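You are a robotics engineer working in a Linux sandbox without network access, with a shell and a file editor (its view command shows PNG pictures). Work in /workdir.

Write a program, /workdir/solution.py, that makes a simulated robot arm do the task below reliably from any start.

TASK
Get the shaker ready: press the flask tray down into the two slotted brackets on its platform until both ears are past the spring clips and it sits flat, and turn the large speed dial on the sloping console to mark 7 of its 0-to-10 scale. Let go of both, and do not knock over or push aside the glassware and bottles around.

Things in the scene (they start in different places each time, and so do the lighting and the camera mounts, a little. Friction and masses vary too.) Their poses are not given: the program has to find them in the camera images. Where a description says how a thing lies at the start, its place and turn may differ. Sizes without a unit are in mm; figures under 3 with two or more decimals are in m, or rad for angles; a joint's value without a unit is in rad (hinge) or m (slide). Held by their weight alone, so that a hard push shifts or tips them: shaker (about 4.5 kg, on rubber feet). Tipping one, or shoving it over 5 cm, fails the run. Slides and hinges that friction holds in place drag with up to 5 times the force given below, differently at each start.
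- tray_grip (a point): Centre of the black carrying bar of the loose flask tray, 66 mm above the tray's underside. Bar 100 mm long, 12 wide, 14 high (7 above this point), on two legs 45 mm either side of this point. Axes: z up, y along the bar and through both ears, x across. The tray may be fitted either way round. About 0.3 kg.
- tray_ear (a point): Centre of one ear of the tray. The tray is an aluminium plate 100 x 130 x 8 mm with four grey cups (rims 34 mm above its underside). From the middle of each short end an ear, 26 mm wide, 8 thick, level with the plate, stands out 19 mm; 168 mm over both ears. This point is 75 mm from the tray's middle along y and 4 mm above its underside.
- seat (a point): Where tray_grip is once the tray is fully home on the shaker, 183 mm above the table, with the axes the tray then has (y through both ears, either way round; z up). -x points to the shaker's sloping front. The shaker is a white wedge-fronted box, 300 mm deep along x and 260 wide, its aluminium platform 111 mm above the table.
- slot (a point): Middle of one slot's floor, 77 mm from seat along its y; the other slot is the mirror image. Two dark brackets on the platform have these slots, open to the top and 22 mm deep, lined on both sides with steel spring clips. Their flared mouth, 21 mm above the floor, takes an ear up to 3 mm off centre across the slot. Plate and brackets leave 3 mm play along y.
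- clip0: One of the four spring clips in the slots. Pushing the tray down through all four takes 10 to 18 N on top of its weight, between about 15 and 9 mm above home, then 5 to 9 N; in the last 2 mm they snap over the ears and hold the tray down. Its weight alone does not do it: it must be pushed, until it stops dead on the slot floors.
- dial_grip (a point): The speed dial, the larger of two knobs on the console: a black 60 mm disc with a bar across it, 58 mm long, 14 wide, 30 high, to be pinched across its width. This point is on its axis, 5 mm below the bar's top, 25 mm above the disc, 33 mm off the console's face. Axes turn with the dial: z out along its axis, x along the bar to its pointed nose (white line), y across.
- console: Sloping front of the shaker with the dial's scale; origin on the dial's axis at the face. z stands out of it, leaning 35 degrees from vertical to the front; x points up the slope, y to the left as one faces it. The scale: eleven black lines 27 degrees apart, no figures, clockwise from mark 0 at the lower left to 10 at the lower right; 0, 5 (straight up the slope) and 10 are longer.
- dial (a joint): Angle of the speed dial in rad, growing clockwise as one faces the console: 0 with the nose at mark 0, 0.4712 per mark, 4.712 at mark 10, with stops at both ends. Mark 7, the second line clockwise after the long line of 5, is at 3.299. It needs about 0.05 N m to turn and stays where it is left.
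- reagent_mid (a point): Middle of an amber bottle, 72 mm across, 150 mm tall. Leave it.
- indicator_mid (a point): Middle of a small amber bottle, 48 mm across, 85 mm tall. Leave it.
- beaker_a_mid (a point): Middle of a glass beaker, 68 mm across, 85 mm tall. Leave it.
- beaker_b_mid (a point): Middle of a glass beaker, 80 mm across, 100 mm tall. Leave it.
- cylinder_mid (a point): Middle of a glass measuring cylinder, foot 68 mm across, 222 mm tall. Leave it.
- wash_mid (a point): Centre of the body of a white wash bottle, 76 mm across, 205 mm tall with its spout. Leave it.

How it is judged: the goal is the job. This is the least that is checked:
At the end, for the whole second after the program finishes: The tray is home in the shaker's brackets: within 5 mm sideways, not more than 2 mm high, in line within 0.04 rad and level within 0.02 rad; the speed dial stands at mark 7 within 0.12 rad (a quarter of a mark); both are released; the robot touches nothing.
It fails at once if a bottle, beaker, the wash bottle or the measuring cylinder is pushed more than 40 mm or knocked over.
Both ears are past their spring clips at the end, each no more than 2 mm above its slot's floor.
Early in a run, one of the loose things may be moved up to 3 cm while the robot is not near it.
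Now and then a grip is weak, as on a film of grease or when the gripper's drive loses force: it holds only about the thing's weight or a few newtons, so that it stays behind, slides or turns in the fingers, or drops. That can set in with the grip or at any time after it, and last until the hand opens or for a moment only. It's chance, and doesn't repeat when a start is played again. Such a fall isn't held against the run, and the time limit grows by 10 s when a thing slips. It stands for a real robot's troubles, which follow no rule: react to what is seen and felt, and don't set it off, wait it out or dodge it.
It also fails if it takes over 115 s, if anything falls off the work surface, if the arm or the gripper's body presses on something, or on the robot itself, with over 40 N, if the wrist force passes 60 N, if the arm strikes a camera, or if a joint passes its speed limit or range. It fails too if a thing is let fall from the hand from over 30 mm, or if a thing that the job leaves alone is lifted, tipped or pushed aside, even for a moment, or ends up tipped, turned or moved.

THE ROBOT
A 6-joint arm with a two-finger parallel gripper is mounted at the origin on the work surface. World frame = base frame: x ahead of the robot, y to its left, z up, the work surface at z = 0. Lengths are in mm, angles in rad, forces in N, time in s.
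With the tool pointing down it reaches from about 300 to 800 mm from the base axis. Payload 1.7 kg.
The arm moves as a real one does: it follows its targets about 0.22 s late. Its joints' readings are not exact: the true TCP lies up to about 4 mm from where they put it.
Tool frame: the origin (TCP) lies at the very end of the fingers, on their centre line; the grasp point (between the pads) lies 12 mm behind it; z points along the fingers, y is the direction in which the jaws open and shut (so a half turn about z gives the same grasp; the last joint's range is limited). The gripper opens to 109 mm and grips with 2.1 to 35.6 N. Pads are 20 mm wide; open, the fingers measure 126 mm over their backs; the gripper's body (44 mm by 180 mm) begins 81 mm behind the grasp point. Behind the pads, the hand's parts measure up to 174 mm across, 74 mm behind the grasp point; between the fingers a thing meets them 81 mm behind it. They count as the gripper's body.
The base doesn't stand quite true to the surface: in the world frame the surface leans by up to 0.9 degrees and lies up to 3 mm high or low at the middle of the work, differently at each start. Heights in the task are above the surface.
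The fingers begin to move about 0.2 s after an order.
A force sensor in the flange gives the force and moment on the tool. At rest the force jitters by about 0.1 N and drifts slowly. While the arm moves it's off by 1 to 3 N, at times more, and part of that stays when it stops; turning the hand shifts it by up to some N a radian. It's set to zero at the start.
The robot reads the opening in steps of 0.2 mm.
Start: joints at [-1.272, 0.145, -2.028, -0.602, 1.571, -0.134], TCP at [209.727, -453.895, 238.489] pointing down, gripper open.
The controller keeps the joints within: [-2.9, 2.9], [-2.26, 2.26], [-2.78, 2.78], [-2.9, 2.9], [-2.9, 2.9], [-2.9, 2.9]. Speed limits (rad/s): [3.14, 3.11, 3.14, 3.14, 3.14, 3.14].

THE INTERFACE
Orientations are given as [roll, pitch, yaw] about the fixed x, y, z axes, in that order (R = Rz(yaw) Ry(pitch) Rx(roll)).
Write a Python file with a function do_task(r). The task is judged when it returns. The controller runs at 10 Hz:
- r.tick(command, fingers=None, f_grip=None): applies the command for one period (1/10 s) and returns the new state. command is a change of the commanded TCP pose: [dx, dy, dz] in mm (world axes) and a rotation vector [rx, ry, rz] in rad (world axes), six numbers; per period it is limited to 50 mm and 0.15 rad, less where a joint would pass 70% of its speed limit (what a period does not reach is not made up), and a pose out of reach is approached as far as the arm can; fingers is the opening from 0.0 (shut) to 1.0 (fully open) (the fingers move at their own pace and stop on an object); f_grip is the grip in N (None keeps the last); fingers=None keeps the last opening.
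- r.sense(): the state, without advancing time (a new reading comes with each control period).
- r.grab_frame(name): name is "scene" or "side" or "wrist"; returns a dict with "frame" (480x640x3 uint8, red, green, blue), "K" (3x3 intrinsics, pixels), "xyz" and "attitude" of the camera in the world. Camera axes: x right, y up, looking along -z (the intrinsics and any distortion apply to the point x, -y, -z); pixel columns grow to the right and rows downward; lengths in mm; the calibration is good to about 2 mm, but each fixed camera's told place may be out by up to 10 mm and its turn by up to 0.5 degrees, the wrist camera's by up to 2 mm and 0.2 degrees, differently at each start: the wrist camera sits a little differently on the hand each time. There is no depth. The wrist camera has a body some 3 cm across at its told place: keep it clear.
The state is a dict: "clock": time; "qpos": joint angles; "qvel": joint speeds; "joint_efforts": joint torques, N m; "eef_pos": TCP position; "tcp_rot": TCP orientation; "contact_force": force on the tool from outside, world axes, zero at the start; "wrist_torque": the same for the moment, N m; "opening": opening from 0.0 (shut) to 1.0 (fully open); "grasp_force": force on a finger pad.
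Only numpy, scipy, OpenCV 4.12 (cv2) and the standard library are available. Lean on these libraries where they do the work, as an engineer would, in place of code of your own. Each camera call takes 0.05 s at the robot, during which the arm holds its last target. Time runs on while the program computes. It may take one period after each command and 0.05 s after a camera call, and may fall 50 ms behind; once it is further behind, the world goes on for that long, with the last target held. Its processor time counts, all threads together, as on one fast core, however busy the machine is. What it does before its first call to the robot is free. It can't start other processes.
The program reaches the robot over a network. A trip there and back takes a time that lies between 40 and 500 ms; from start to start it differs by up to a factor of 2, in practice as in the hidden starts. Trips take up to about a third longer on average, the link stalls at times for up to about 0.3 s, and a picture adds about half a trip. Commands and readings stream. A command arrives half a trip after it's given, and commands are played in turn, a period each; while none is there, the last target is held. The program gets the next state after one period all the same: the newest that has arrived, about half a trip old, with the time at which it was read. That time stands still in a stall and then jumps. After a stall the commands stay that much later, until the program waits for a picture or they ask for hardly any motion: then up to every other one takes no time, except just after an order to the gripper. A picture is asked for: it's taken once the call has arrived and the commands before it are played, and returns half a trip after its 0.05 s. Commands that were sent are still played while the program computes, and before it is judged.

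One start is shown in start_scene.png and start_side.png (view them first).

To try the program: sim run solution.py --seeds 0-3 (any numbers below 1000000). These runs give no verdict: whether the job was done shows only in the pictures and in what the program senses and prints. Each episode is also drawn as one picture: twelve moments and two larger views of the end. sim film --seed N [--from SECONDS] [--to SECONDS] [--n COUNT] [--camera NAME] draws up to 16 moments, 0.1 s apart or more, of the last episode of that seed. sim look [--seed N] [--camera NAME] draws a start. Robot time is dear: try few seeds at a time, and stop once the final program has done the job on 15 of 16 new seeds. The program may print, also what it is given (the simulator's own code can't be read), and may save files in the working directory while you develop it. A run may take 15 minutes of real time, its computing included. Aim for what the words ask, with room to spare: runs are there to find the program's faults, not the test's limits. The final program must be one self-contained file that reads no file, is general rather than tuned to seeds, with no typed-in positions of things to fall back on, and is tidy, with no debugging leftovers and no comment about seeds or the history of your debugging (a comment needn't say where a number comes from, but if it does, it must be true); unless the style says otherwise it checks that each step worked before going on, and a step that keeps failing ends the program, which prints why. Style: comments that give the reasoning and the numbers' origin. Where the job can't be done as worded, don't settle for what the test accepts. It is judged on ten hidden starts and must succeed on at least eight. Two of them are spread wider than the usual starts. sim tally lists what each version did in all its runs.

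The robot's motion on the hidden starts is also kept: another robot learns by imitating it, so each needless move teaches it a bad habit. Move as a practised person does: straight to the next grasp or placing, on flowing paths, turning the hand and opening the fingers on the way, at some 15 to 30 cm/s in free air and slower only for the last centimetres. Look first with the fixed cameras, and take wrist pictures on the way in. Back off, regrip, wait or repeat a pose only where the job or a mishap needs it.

```bash
cd /workdir; ls -la; sim --help; nproc; python3 -V
```

View /workdir/start_scene.png

View /workdir/start_side.png

```text
total 844
drwxr-xr-x  3 agent agent   4096 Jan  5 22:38 .
drwxr-xr-x 23 root  root    4096 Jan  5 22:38 ..
drwxr-xr-x  2 agent agent   4096 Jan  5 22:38 pics
-rw-r--r--  1 agent agent 447257 Jan  1  1970 start_scene.png
-rw-r--r--  1 agent agent 399635 Jan  1  1970 start_side.png
usage: sim [-h] {run,look,film,tally} ...

positional arguments:
  {run,look,film,tally}

options:
  -h, --help            show this help message and exit
4
Python 3.13.15
```

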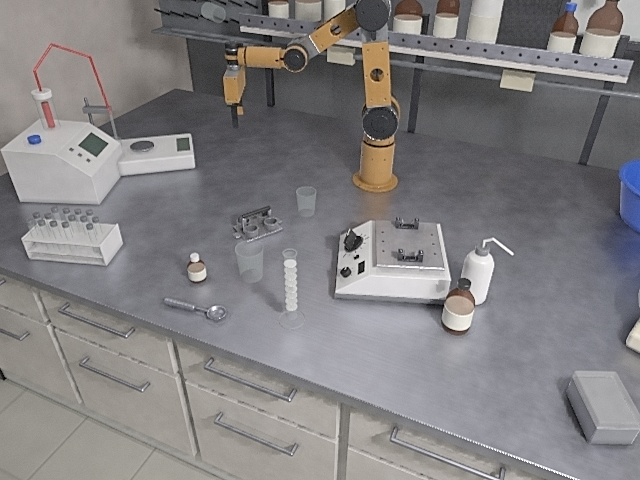

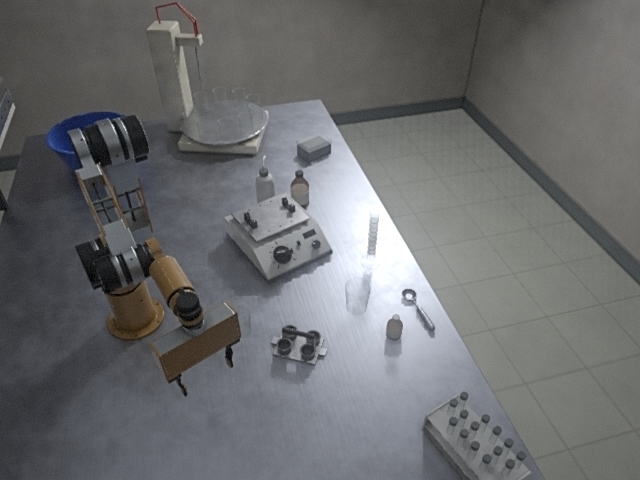

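```bash
cd /workdir; ls -la . pics; for c in run look film tally; do sim $c --help; done; python3 -c "import cv2,scipy,numpy;print(cv2.__version__,scipy.__version__,numpy.__version__)"; python3 -c "import matplotlib"; sim tally
```

```text
.:
total 844
drwxr-xr-x  3 agent agent   4096 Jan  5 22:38 .
drwxr-xr-x 23 root  root    4096 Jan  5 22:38 ..
drwxr-xr-x  2 agent agent   4096 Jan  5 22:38 pics
-rw-r--r--  1 agent agent 447257 Jan  1  1970 start_scene.png
-rw-r--r--  1 agent agent 399635 Jan  1  1970 start_side.png

pics:
total 8
drwxr-xr-x 2 agent agent 4096 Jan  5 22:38 .
drwxr-xr-x 3 agent agent 4096 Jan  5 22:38 ..
usage: sim run [-h] [--seeds SEEDS] [--film] program

positional arguments:
  program

options:
  -h, --help     show this help message and exit
  --seeds SEEDS
  --film
usage: sim look [-h] [--seed SEED] [--camera CAMERA]

options:
  -h, --help       show this help message and exit
  --seed SEED
  --camera CAMERA
usage: sim film [-h] [--seed SEED] [--from START] [--to STOP] [--n N]
                [--camera CAMERA]

options:
  -h, --help       show this help message and exit
  --seed SEED
  --from START
  --to STOP
  --n N
  --camera CAMERA
usage: sim tally [-h] [program]

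positional arguments:
  program

options:
  -h, --help  show this help message and exit
4.12.0 1.16.1 2.3.5
no runs yet
Traceback (most recent call last):
  File "<string>", line 1, in <module>
    import matplotlib
ModuleNotFoundError: No module named 'matplotlib'
```

```bash
cd /workdir; time sim look --seed 1; sim look --seed 1 --camera wrist; sim look --seed 2 --camera side; ls -la pics
```

```text
picture: /workdir/pics/look_1.png
picture: /workdir/pics/look_2.png
picture: /workdir/pics/look_3.png
total 1184
drwxr-xr-x 2 agent agent   4096 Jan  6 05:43 .
drwxr-xr-x 3 agent agent   4096 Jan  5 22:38 ..
-rw-r--r-- 1 agent agent 436045 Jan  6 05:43 look_1.png
-rw-r--r-- 1 agent agent 357257 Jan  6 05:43 look_2.png
-rw-r--r-- 1 agent agent 403377 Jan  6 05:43 look_3.png

real	0m3.731s
user	0m0.042s
sys	0m0.004s
```

View /workdir/pics/look_1.png

View /workdir/pics/look_2.png

View /workdir/pics/look_3.png

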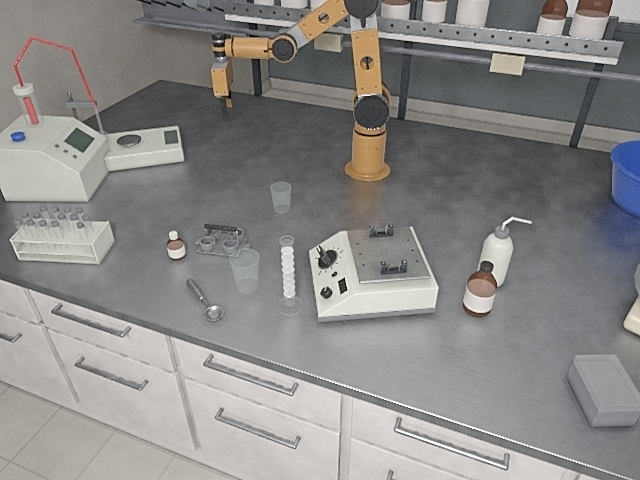

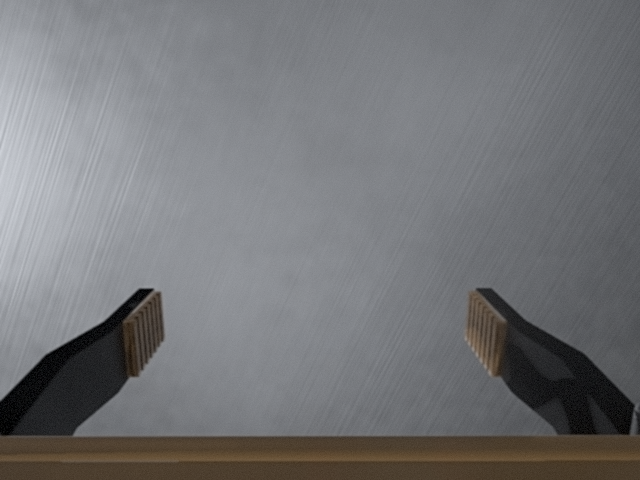

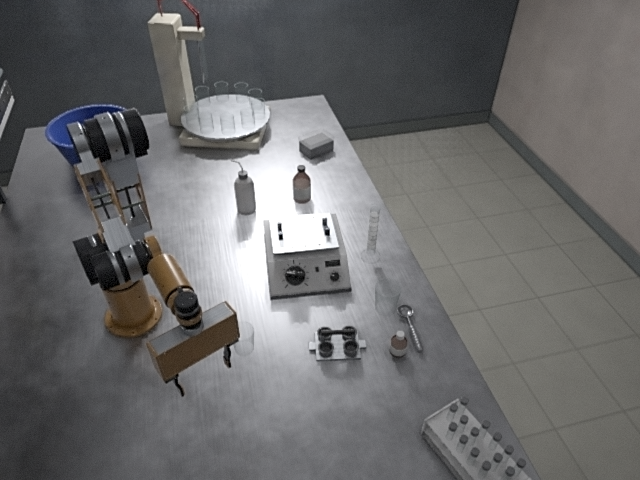

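```bash
cd /workdir; mkdir -p dev data; cat > dev/grab.py <<'E'
import numpy as np, pickle, time, os
def do_task(r):
    s=r.sense(); out={'s':s}
    for n in ('scene','side','wrist'):
        out[n]=r.grab_frame(n); 
        print(n,{k:(np.round(v,4).tolist() if k!='frame' else v.shape) for k,v in out[n].items()}, r.sense()['clock'])
    print(s)
    pickle.dump(out,open('/workdir/data/start_%d.pkl'%(int(out['side']['frame'].astype(np.int64).sum())),'wb'))
E
time sim run dev/grab.py --seeds 0-1; ls data pics
```

```text
seed 0: ran (2.33 s)
  peaks (forces smoothed over 0.04 s; joint_speed as a share of its limit): {'wrist_N': 0.02, 'joint_speed': 0.0}
  printed:
    scene {'frame': (480, 640, 3), 'K': [[513.7633, 0.0, 325.6835], [0.0, 513.7633, 232.1545], [0.0, 0.0, 1.0]], 'xyz': [1633.9823, 481.4984, 1003.5245], 'attitude': [0.9162, -0.0186, 1.9688]} 0.2333
    side {'frame': (480, 640, 3), 'K': [[516.7252, 0.0, 319.6469], [0.0, 516.7252, 247.2525], [0.0, 0.0, 1.0]], 'xyz': [300.5282, -1167.4909, 1202.7041], 'attitude': [0.8584, -0.0006, -0.2361]} 0.6
    wrist {'frame': (480, 640, 3), 'K': [[480.0752, 0.0, 314.866], [0.0, 480.0752, 239.5314], [0.0, 0.0, 1.0]], 'xyz': [238.8431, -511.1255, 399.3059], 'attitude': [-0.2405, -0.0005, -2.7085]} 0.9083
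    {'clock': 0.0, 'qpos': array([-1.27201372,  0.14558246, -2.02909299, -0.60192075,  1.57080129,
           -0.13404166]), 'qvel': array([ 0.00021619, -0.00034191, -0.00079562, -0.0013927 , -0.00105008,
           -0.00046032]), 'joint_efforts': array([-7.21450079e-02, -1.70242001e+01,  1.30352893e+01, -3.18514061e+00,
           -3.66409300e-03,  3.44992600e-03]), 'eef_pos': array([ 209.58656071, -453.46243425,  237.67819424]), 'tcp_rot': array([-3.14132601e+00,  1.94014677e-03, -1.13797181e+00]), 'contact_force': array([0., 0., 0.]), 'wrist_torque': array([-4.84563439e-05, -6.81796240e-04,  4.12425636e-04]), 'grasp_force': 0.0, 'opening': 1.0003401360544217}
seed 1: ran (2.57 s)
  peaks (forces smoothed over 0.04 s; joint_speed as a share of its limit): {'wrist_N': 0.06, 'joint_speed': 0.0}
  printed:
    scene {'frame': (480, 640, 3), 'K': [[513.7633, 0.0, 325.6835], [0.0, 513.7633, 232.1545], [0.0, 0.0, 1.0]], 'xyz': [1650.0129, 470.3959, 941.6572], 'attitude': [0.9411, -0.0127, 1.9469]} 0.2917
    side {'frame': (480, 640, 3), 'K': [[516.7252, 0.0, 319.6469], [0.0, 516.7252, 247.2525], [0.0, 0.0, 1.0]], 'xyz': [315.141, -1142.4859, 1229.2846], 'attitude': [0.835, 0.0343, -0.2626]} 0.7167
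    wrist {'frame': (480, 640, 3), 'K': [[480.0752, 0.0, 314.866], [0.0, 480.0752, 239.5314], [0.0, 0.0, 1.0]], 'xyz': [238.8121, -511.0384, 399.7201], 'attitude': [-0.2398, -0.0006, -2.7086]} 1.1333
    {'clock': 0.0, 'qpos': array([-1.27200245,  0.14560112, -2.02911358, -0.60194049,  1.57079778,
           -0.13399006]), 'qvel': array([-3.26792434e-04,  9.07931542e-05, -7.58084326e-04, -5.26600697e-04,
            1.17004444e-03,  9.98872659e-04]), 'joint_efforts': array([ 2.06668811e-01, -2.40274292e+01,  1.29960135e+01, -3.17989190e+00,
            1.77921148e-02,  8.14807359e-03]), 'eef_pos': array([ 209.5896796 , -453.45628648,  237.66385412]), 'tcp_rot': array([-3.14132698e+00,  1.95995965e-03, -1.13801214e+00]), 'contact_force': array([0., 0., 0.]), 'wrist_torque': array([0.00790241, 0.00526797, 0.00297771]), 'grasp_force': 0.0, 'opening': 1.0003401360544217}
2 run
data:
start_112363217.pkl
start_92527388.pkl

pics:
look_1.png
look_2.png
look_3.png

real	0m5.952s
user	0m0.032s
sys	0m0.006s
```

```bash
cd /workdir; rm data/*; cat > dev/grab.py <<'E'
import numpy as np, pickle
def do_task(r):
    s=r.sense(); out={'s':s}
    for n in ('scene','side'):
        out[n]=r.grab_frame(n)
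    k=int(out['side']['frame'].astype(np.int64).sum())
    print('KEY',k)
    pickle.dump(out,open('/workdir/data/k_%d.pkl'%k,'wb'))
E
sim run dev/grab.py --seeds 0-23 > /tmp/o.txt; python3 - <<'E'
import re,os,pickle,cv2,numpy as np
t=open('/tmp/o.txt').read()
for s,k in re.findall(r'seed (\d+):.*?KEY (\d+)',t,re.S): os.rename(f'data/k_{k}.pkl',f'data/start_{s}.pkl')
for cam,(x0,x1,y0,y1) in dict(side=(180,460,140,420),scene=(150,530,150,370)).items():
  for h in range(2):
    ims=[]
    for s in range(12*h,12*h+12):
        d=pickle.load(open(f'data/start_{s}.pkl','rb'))
        im=cv2.resize(d[cam]['frame'][y0:y1,x0:x1,::-1],None,fx=1.6,fy=1.6,interpolation=cv2.INTER_CUBIC)
        cv2.putText(im,str(s),(5,20),0,.7,(0,0,255),2); ims.append(im)
    n=4 if cam=='side' else 3
    cv2.imwrite(f'pics/m_{cam}{h}.png',np.vstack([np.hstack(ims[i:i+n]) for i in range(0,12,n)]))
E
```

View /workdir/pics/m_side0.png

View /workdir/pics/m_side1.png

View /workdir/pics/m_scene0.png

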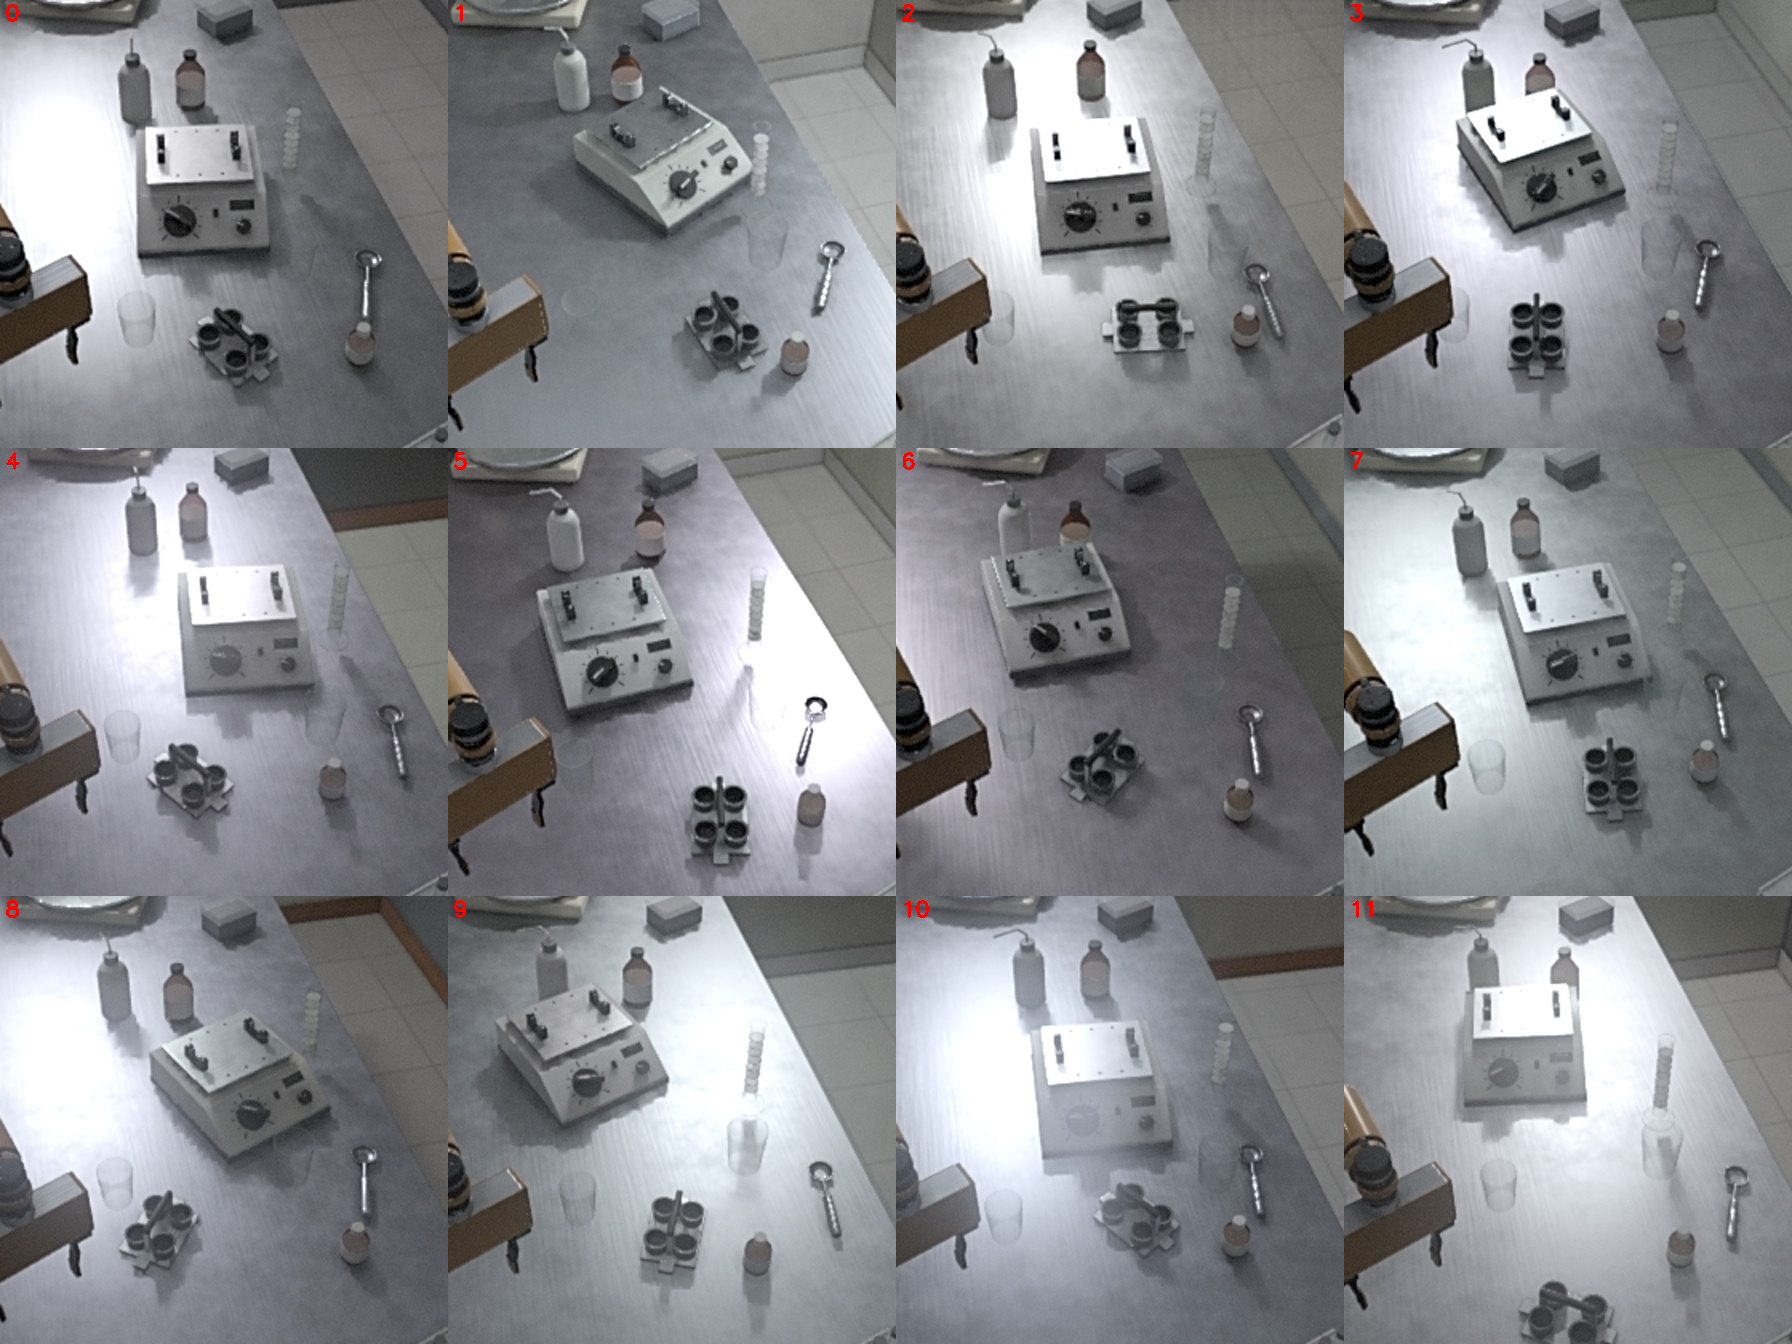

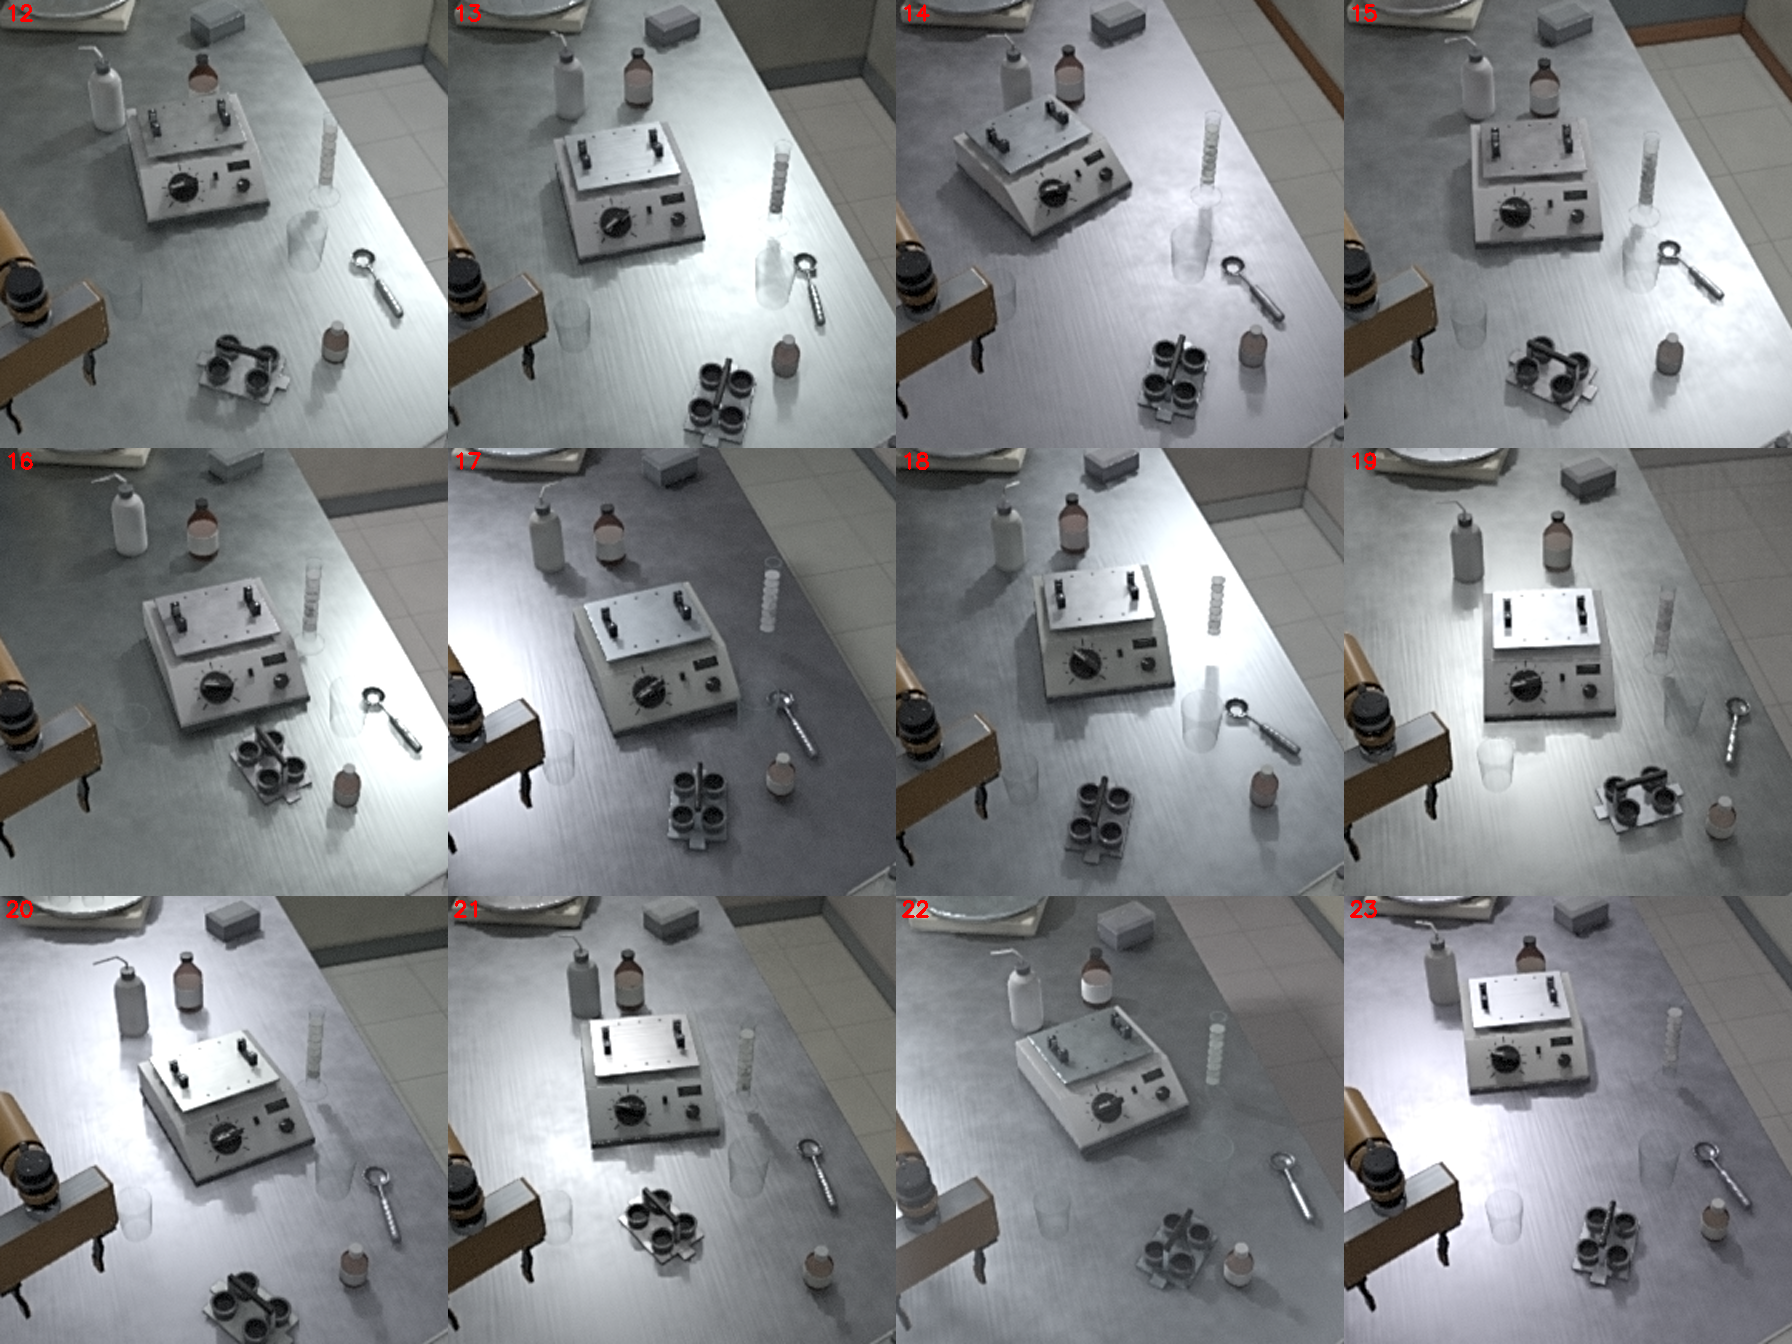

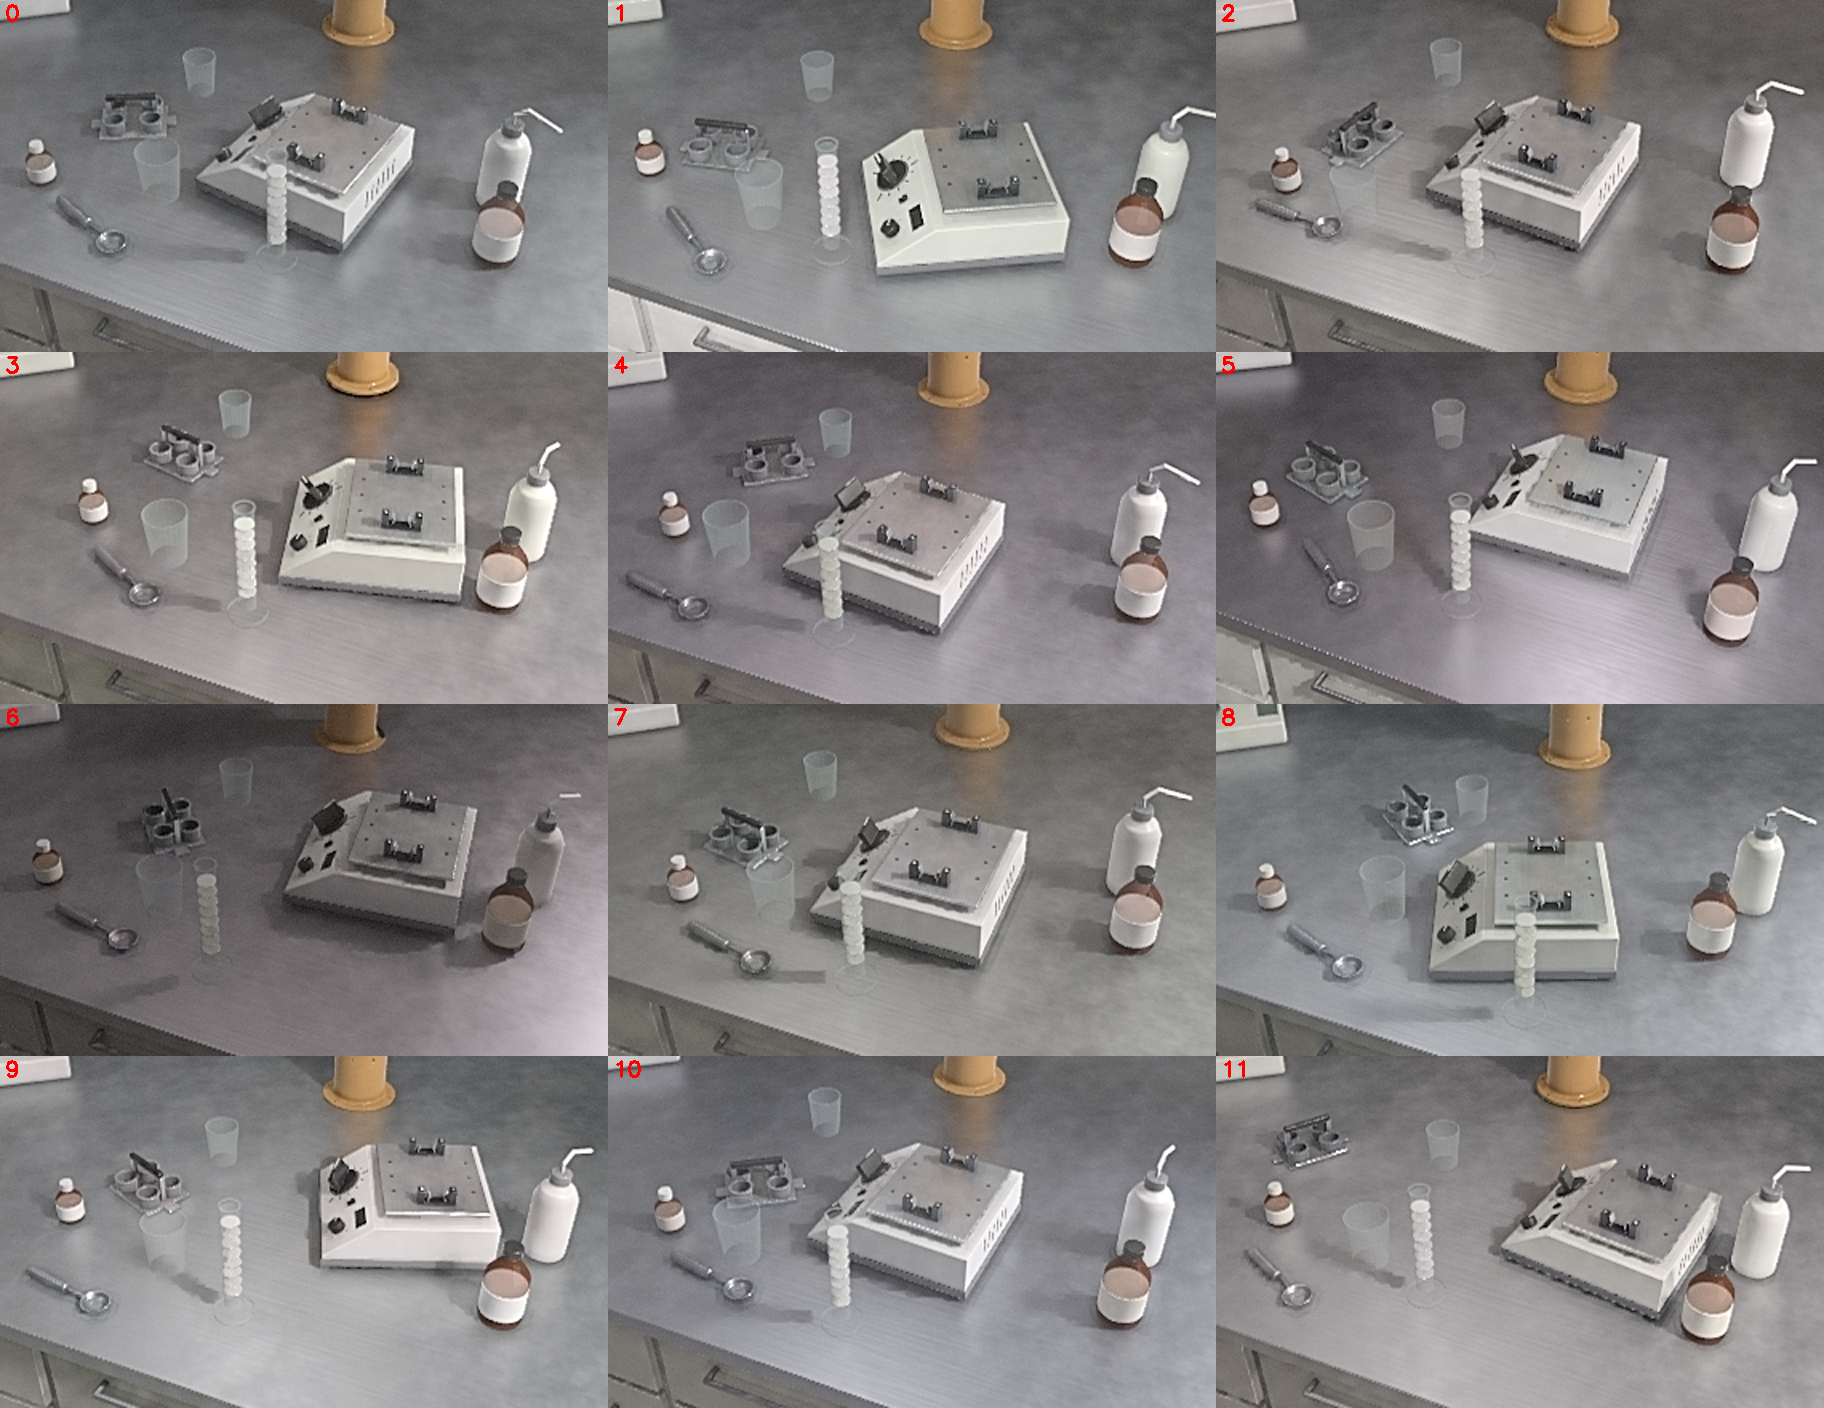

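```bash
cd /workdir; cat > dev/u.py <<'E'
import numpy as np, pickle, cv2
from scipy.spatial.transform import Rotation as Rot
np.set_printoptions(precision=3,suppress=True,linewidth=170)
def Rc(f): return Rot.from_euler('xyz',f['attitude']).as_matrix()@np.diag([1,-1,-1])
def proj(f,P):
    p=(np.asarray(P,float)-f['xyz'])@Rc(f)@np.array(f['K']).T
    return p[...,:2]/p[...,2:]
def ray(f,uv):
    d=Rc(f)@np.linalg.solve(f['K'],[uv[0],uv[1],1.]); return d/np.linalg.norm(d)
def back(f,uv,z):
    d=ray(f,uv); return f['xyz']+d*(z-f['xyz'][2])/d[2]
def L(n): return pickle.load(open(f'/workdir/data/{n}.pkl','rb'))
E
cd dev; python3 - <<'E'
from u import *
f=L('start_0')['side']
c=lambda x,y:(180+x/1.6,140+y/1.6)
for n,p,z in [('br1',(161,150),130),('br2',(236,146),130),('dial',(179,220),70),('tray',(232,322),70),('cyl',(294,110),222),('beakA',(136,303),85),('wash',(134,60),170),('reag',(190,52),150),('ind',(363,328),85)]:
    print(n,back(f,c(*p),z))
E
```

```text
br1 [483.319 135.487 130.   ]
br2 [635.784 112.289 130.   ]
dial [489.234 -13.517  70.   ]
tray [ 529.274 -283.339   70.   ]
cyl [746.878  85.682 222.   ]
beakA [ 373.325 -215.205   85.   ]
wash [474.401 418.082 170.   ]
reag [610.417 451.915 150.   ]
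ind [ 739.292 -359.425   85.   ]
```

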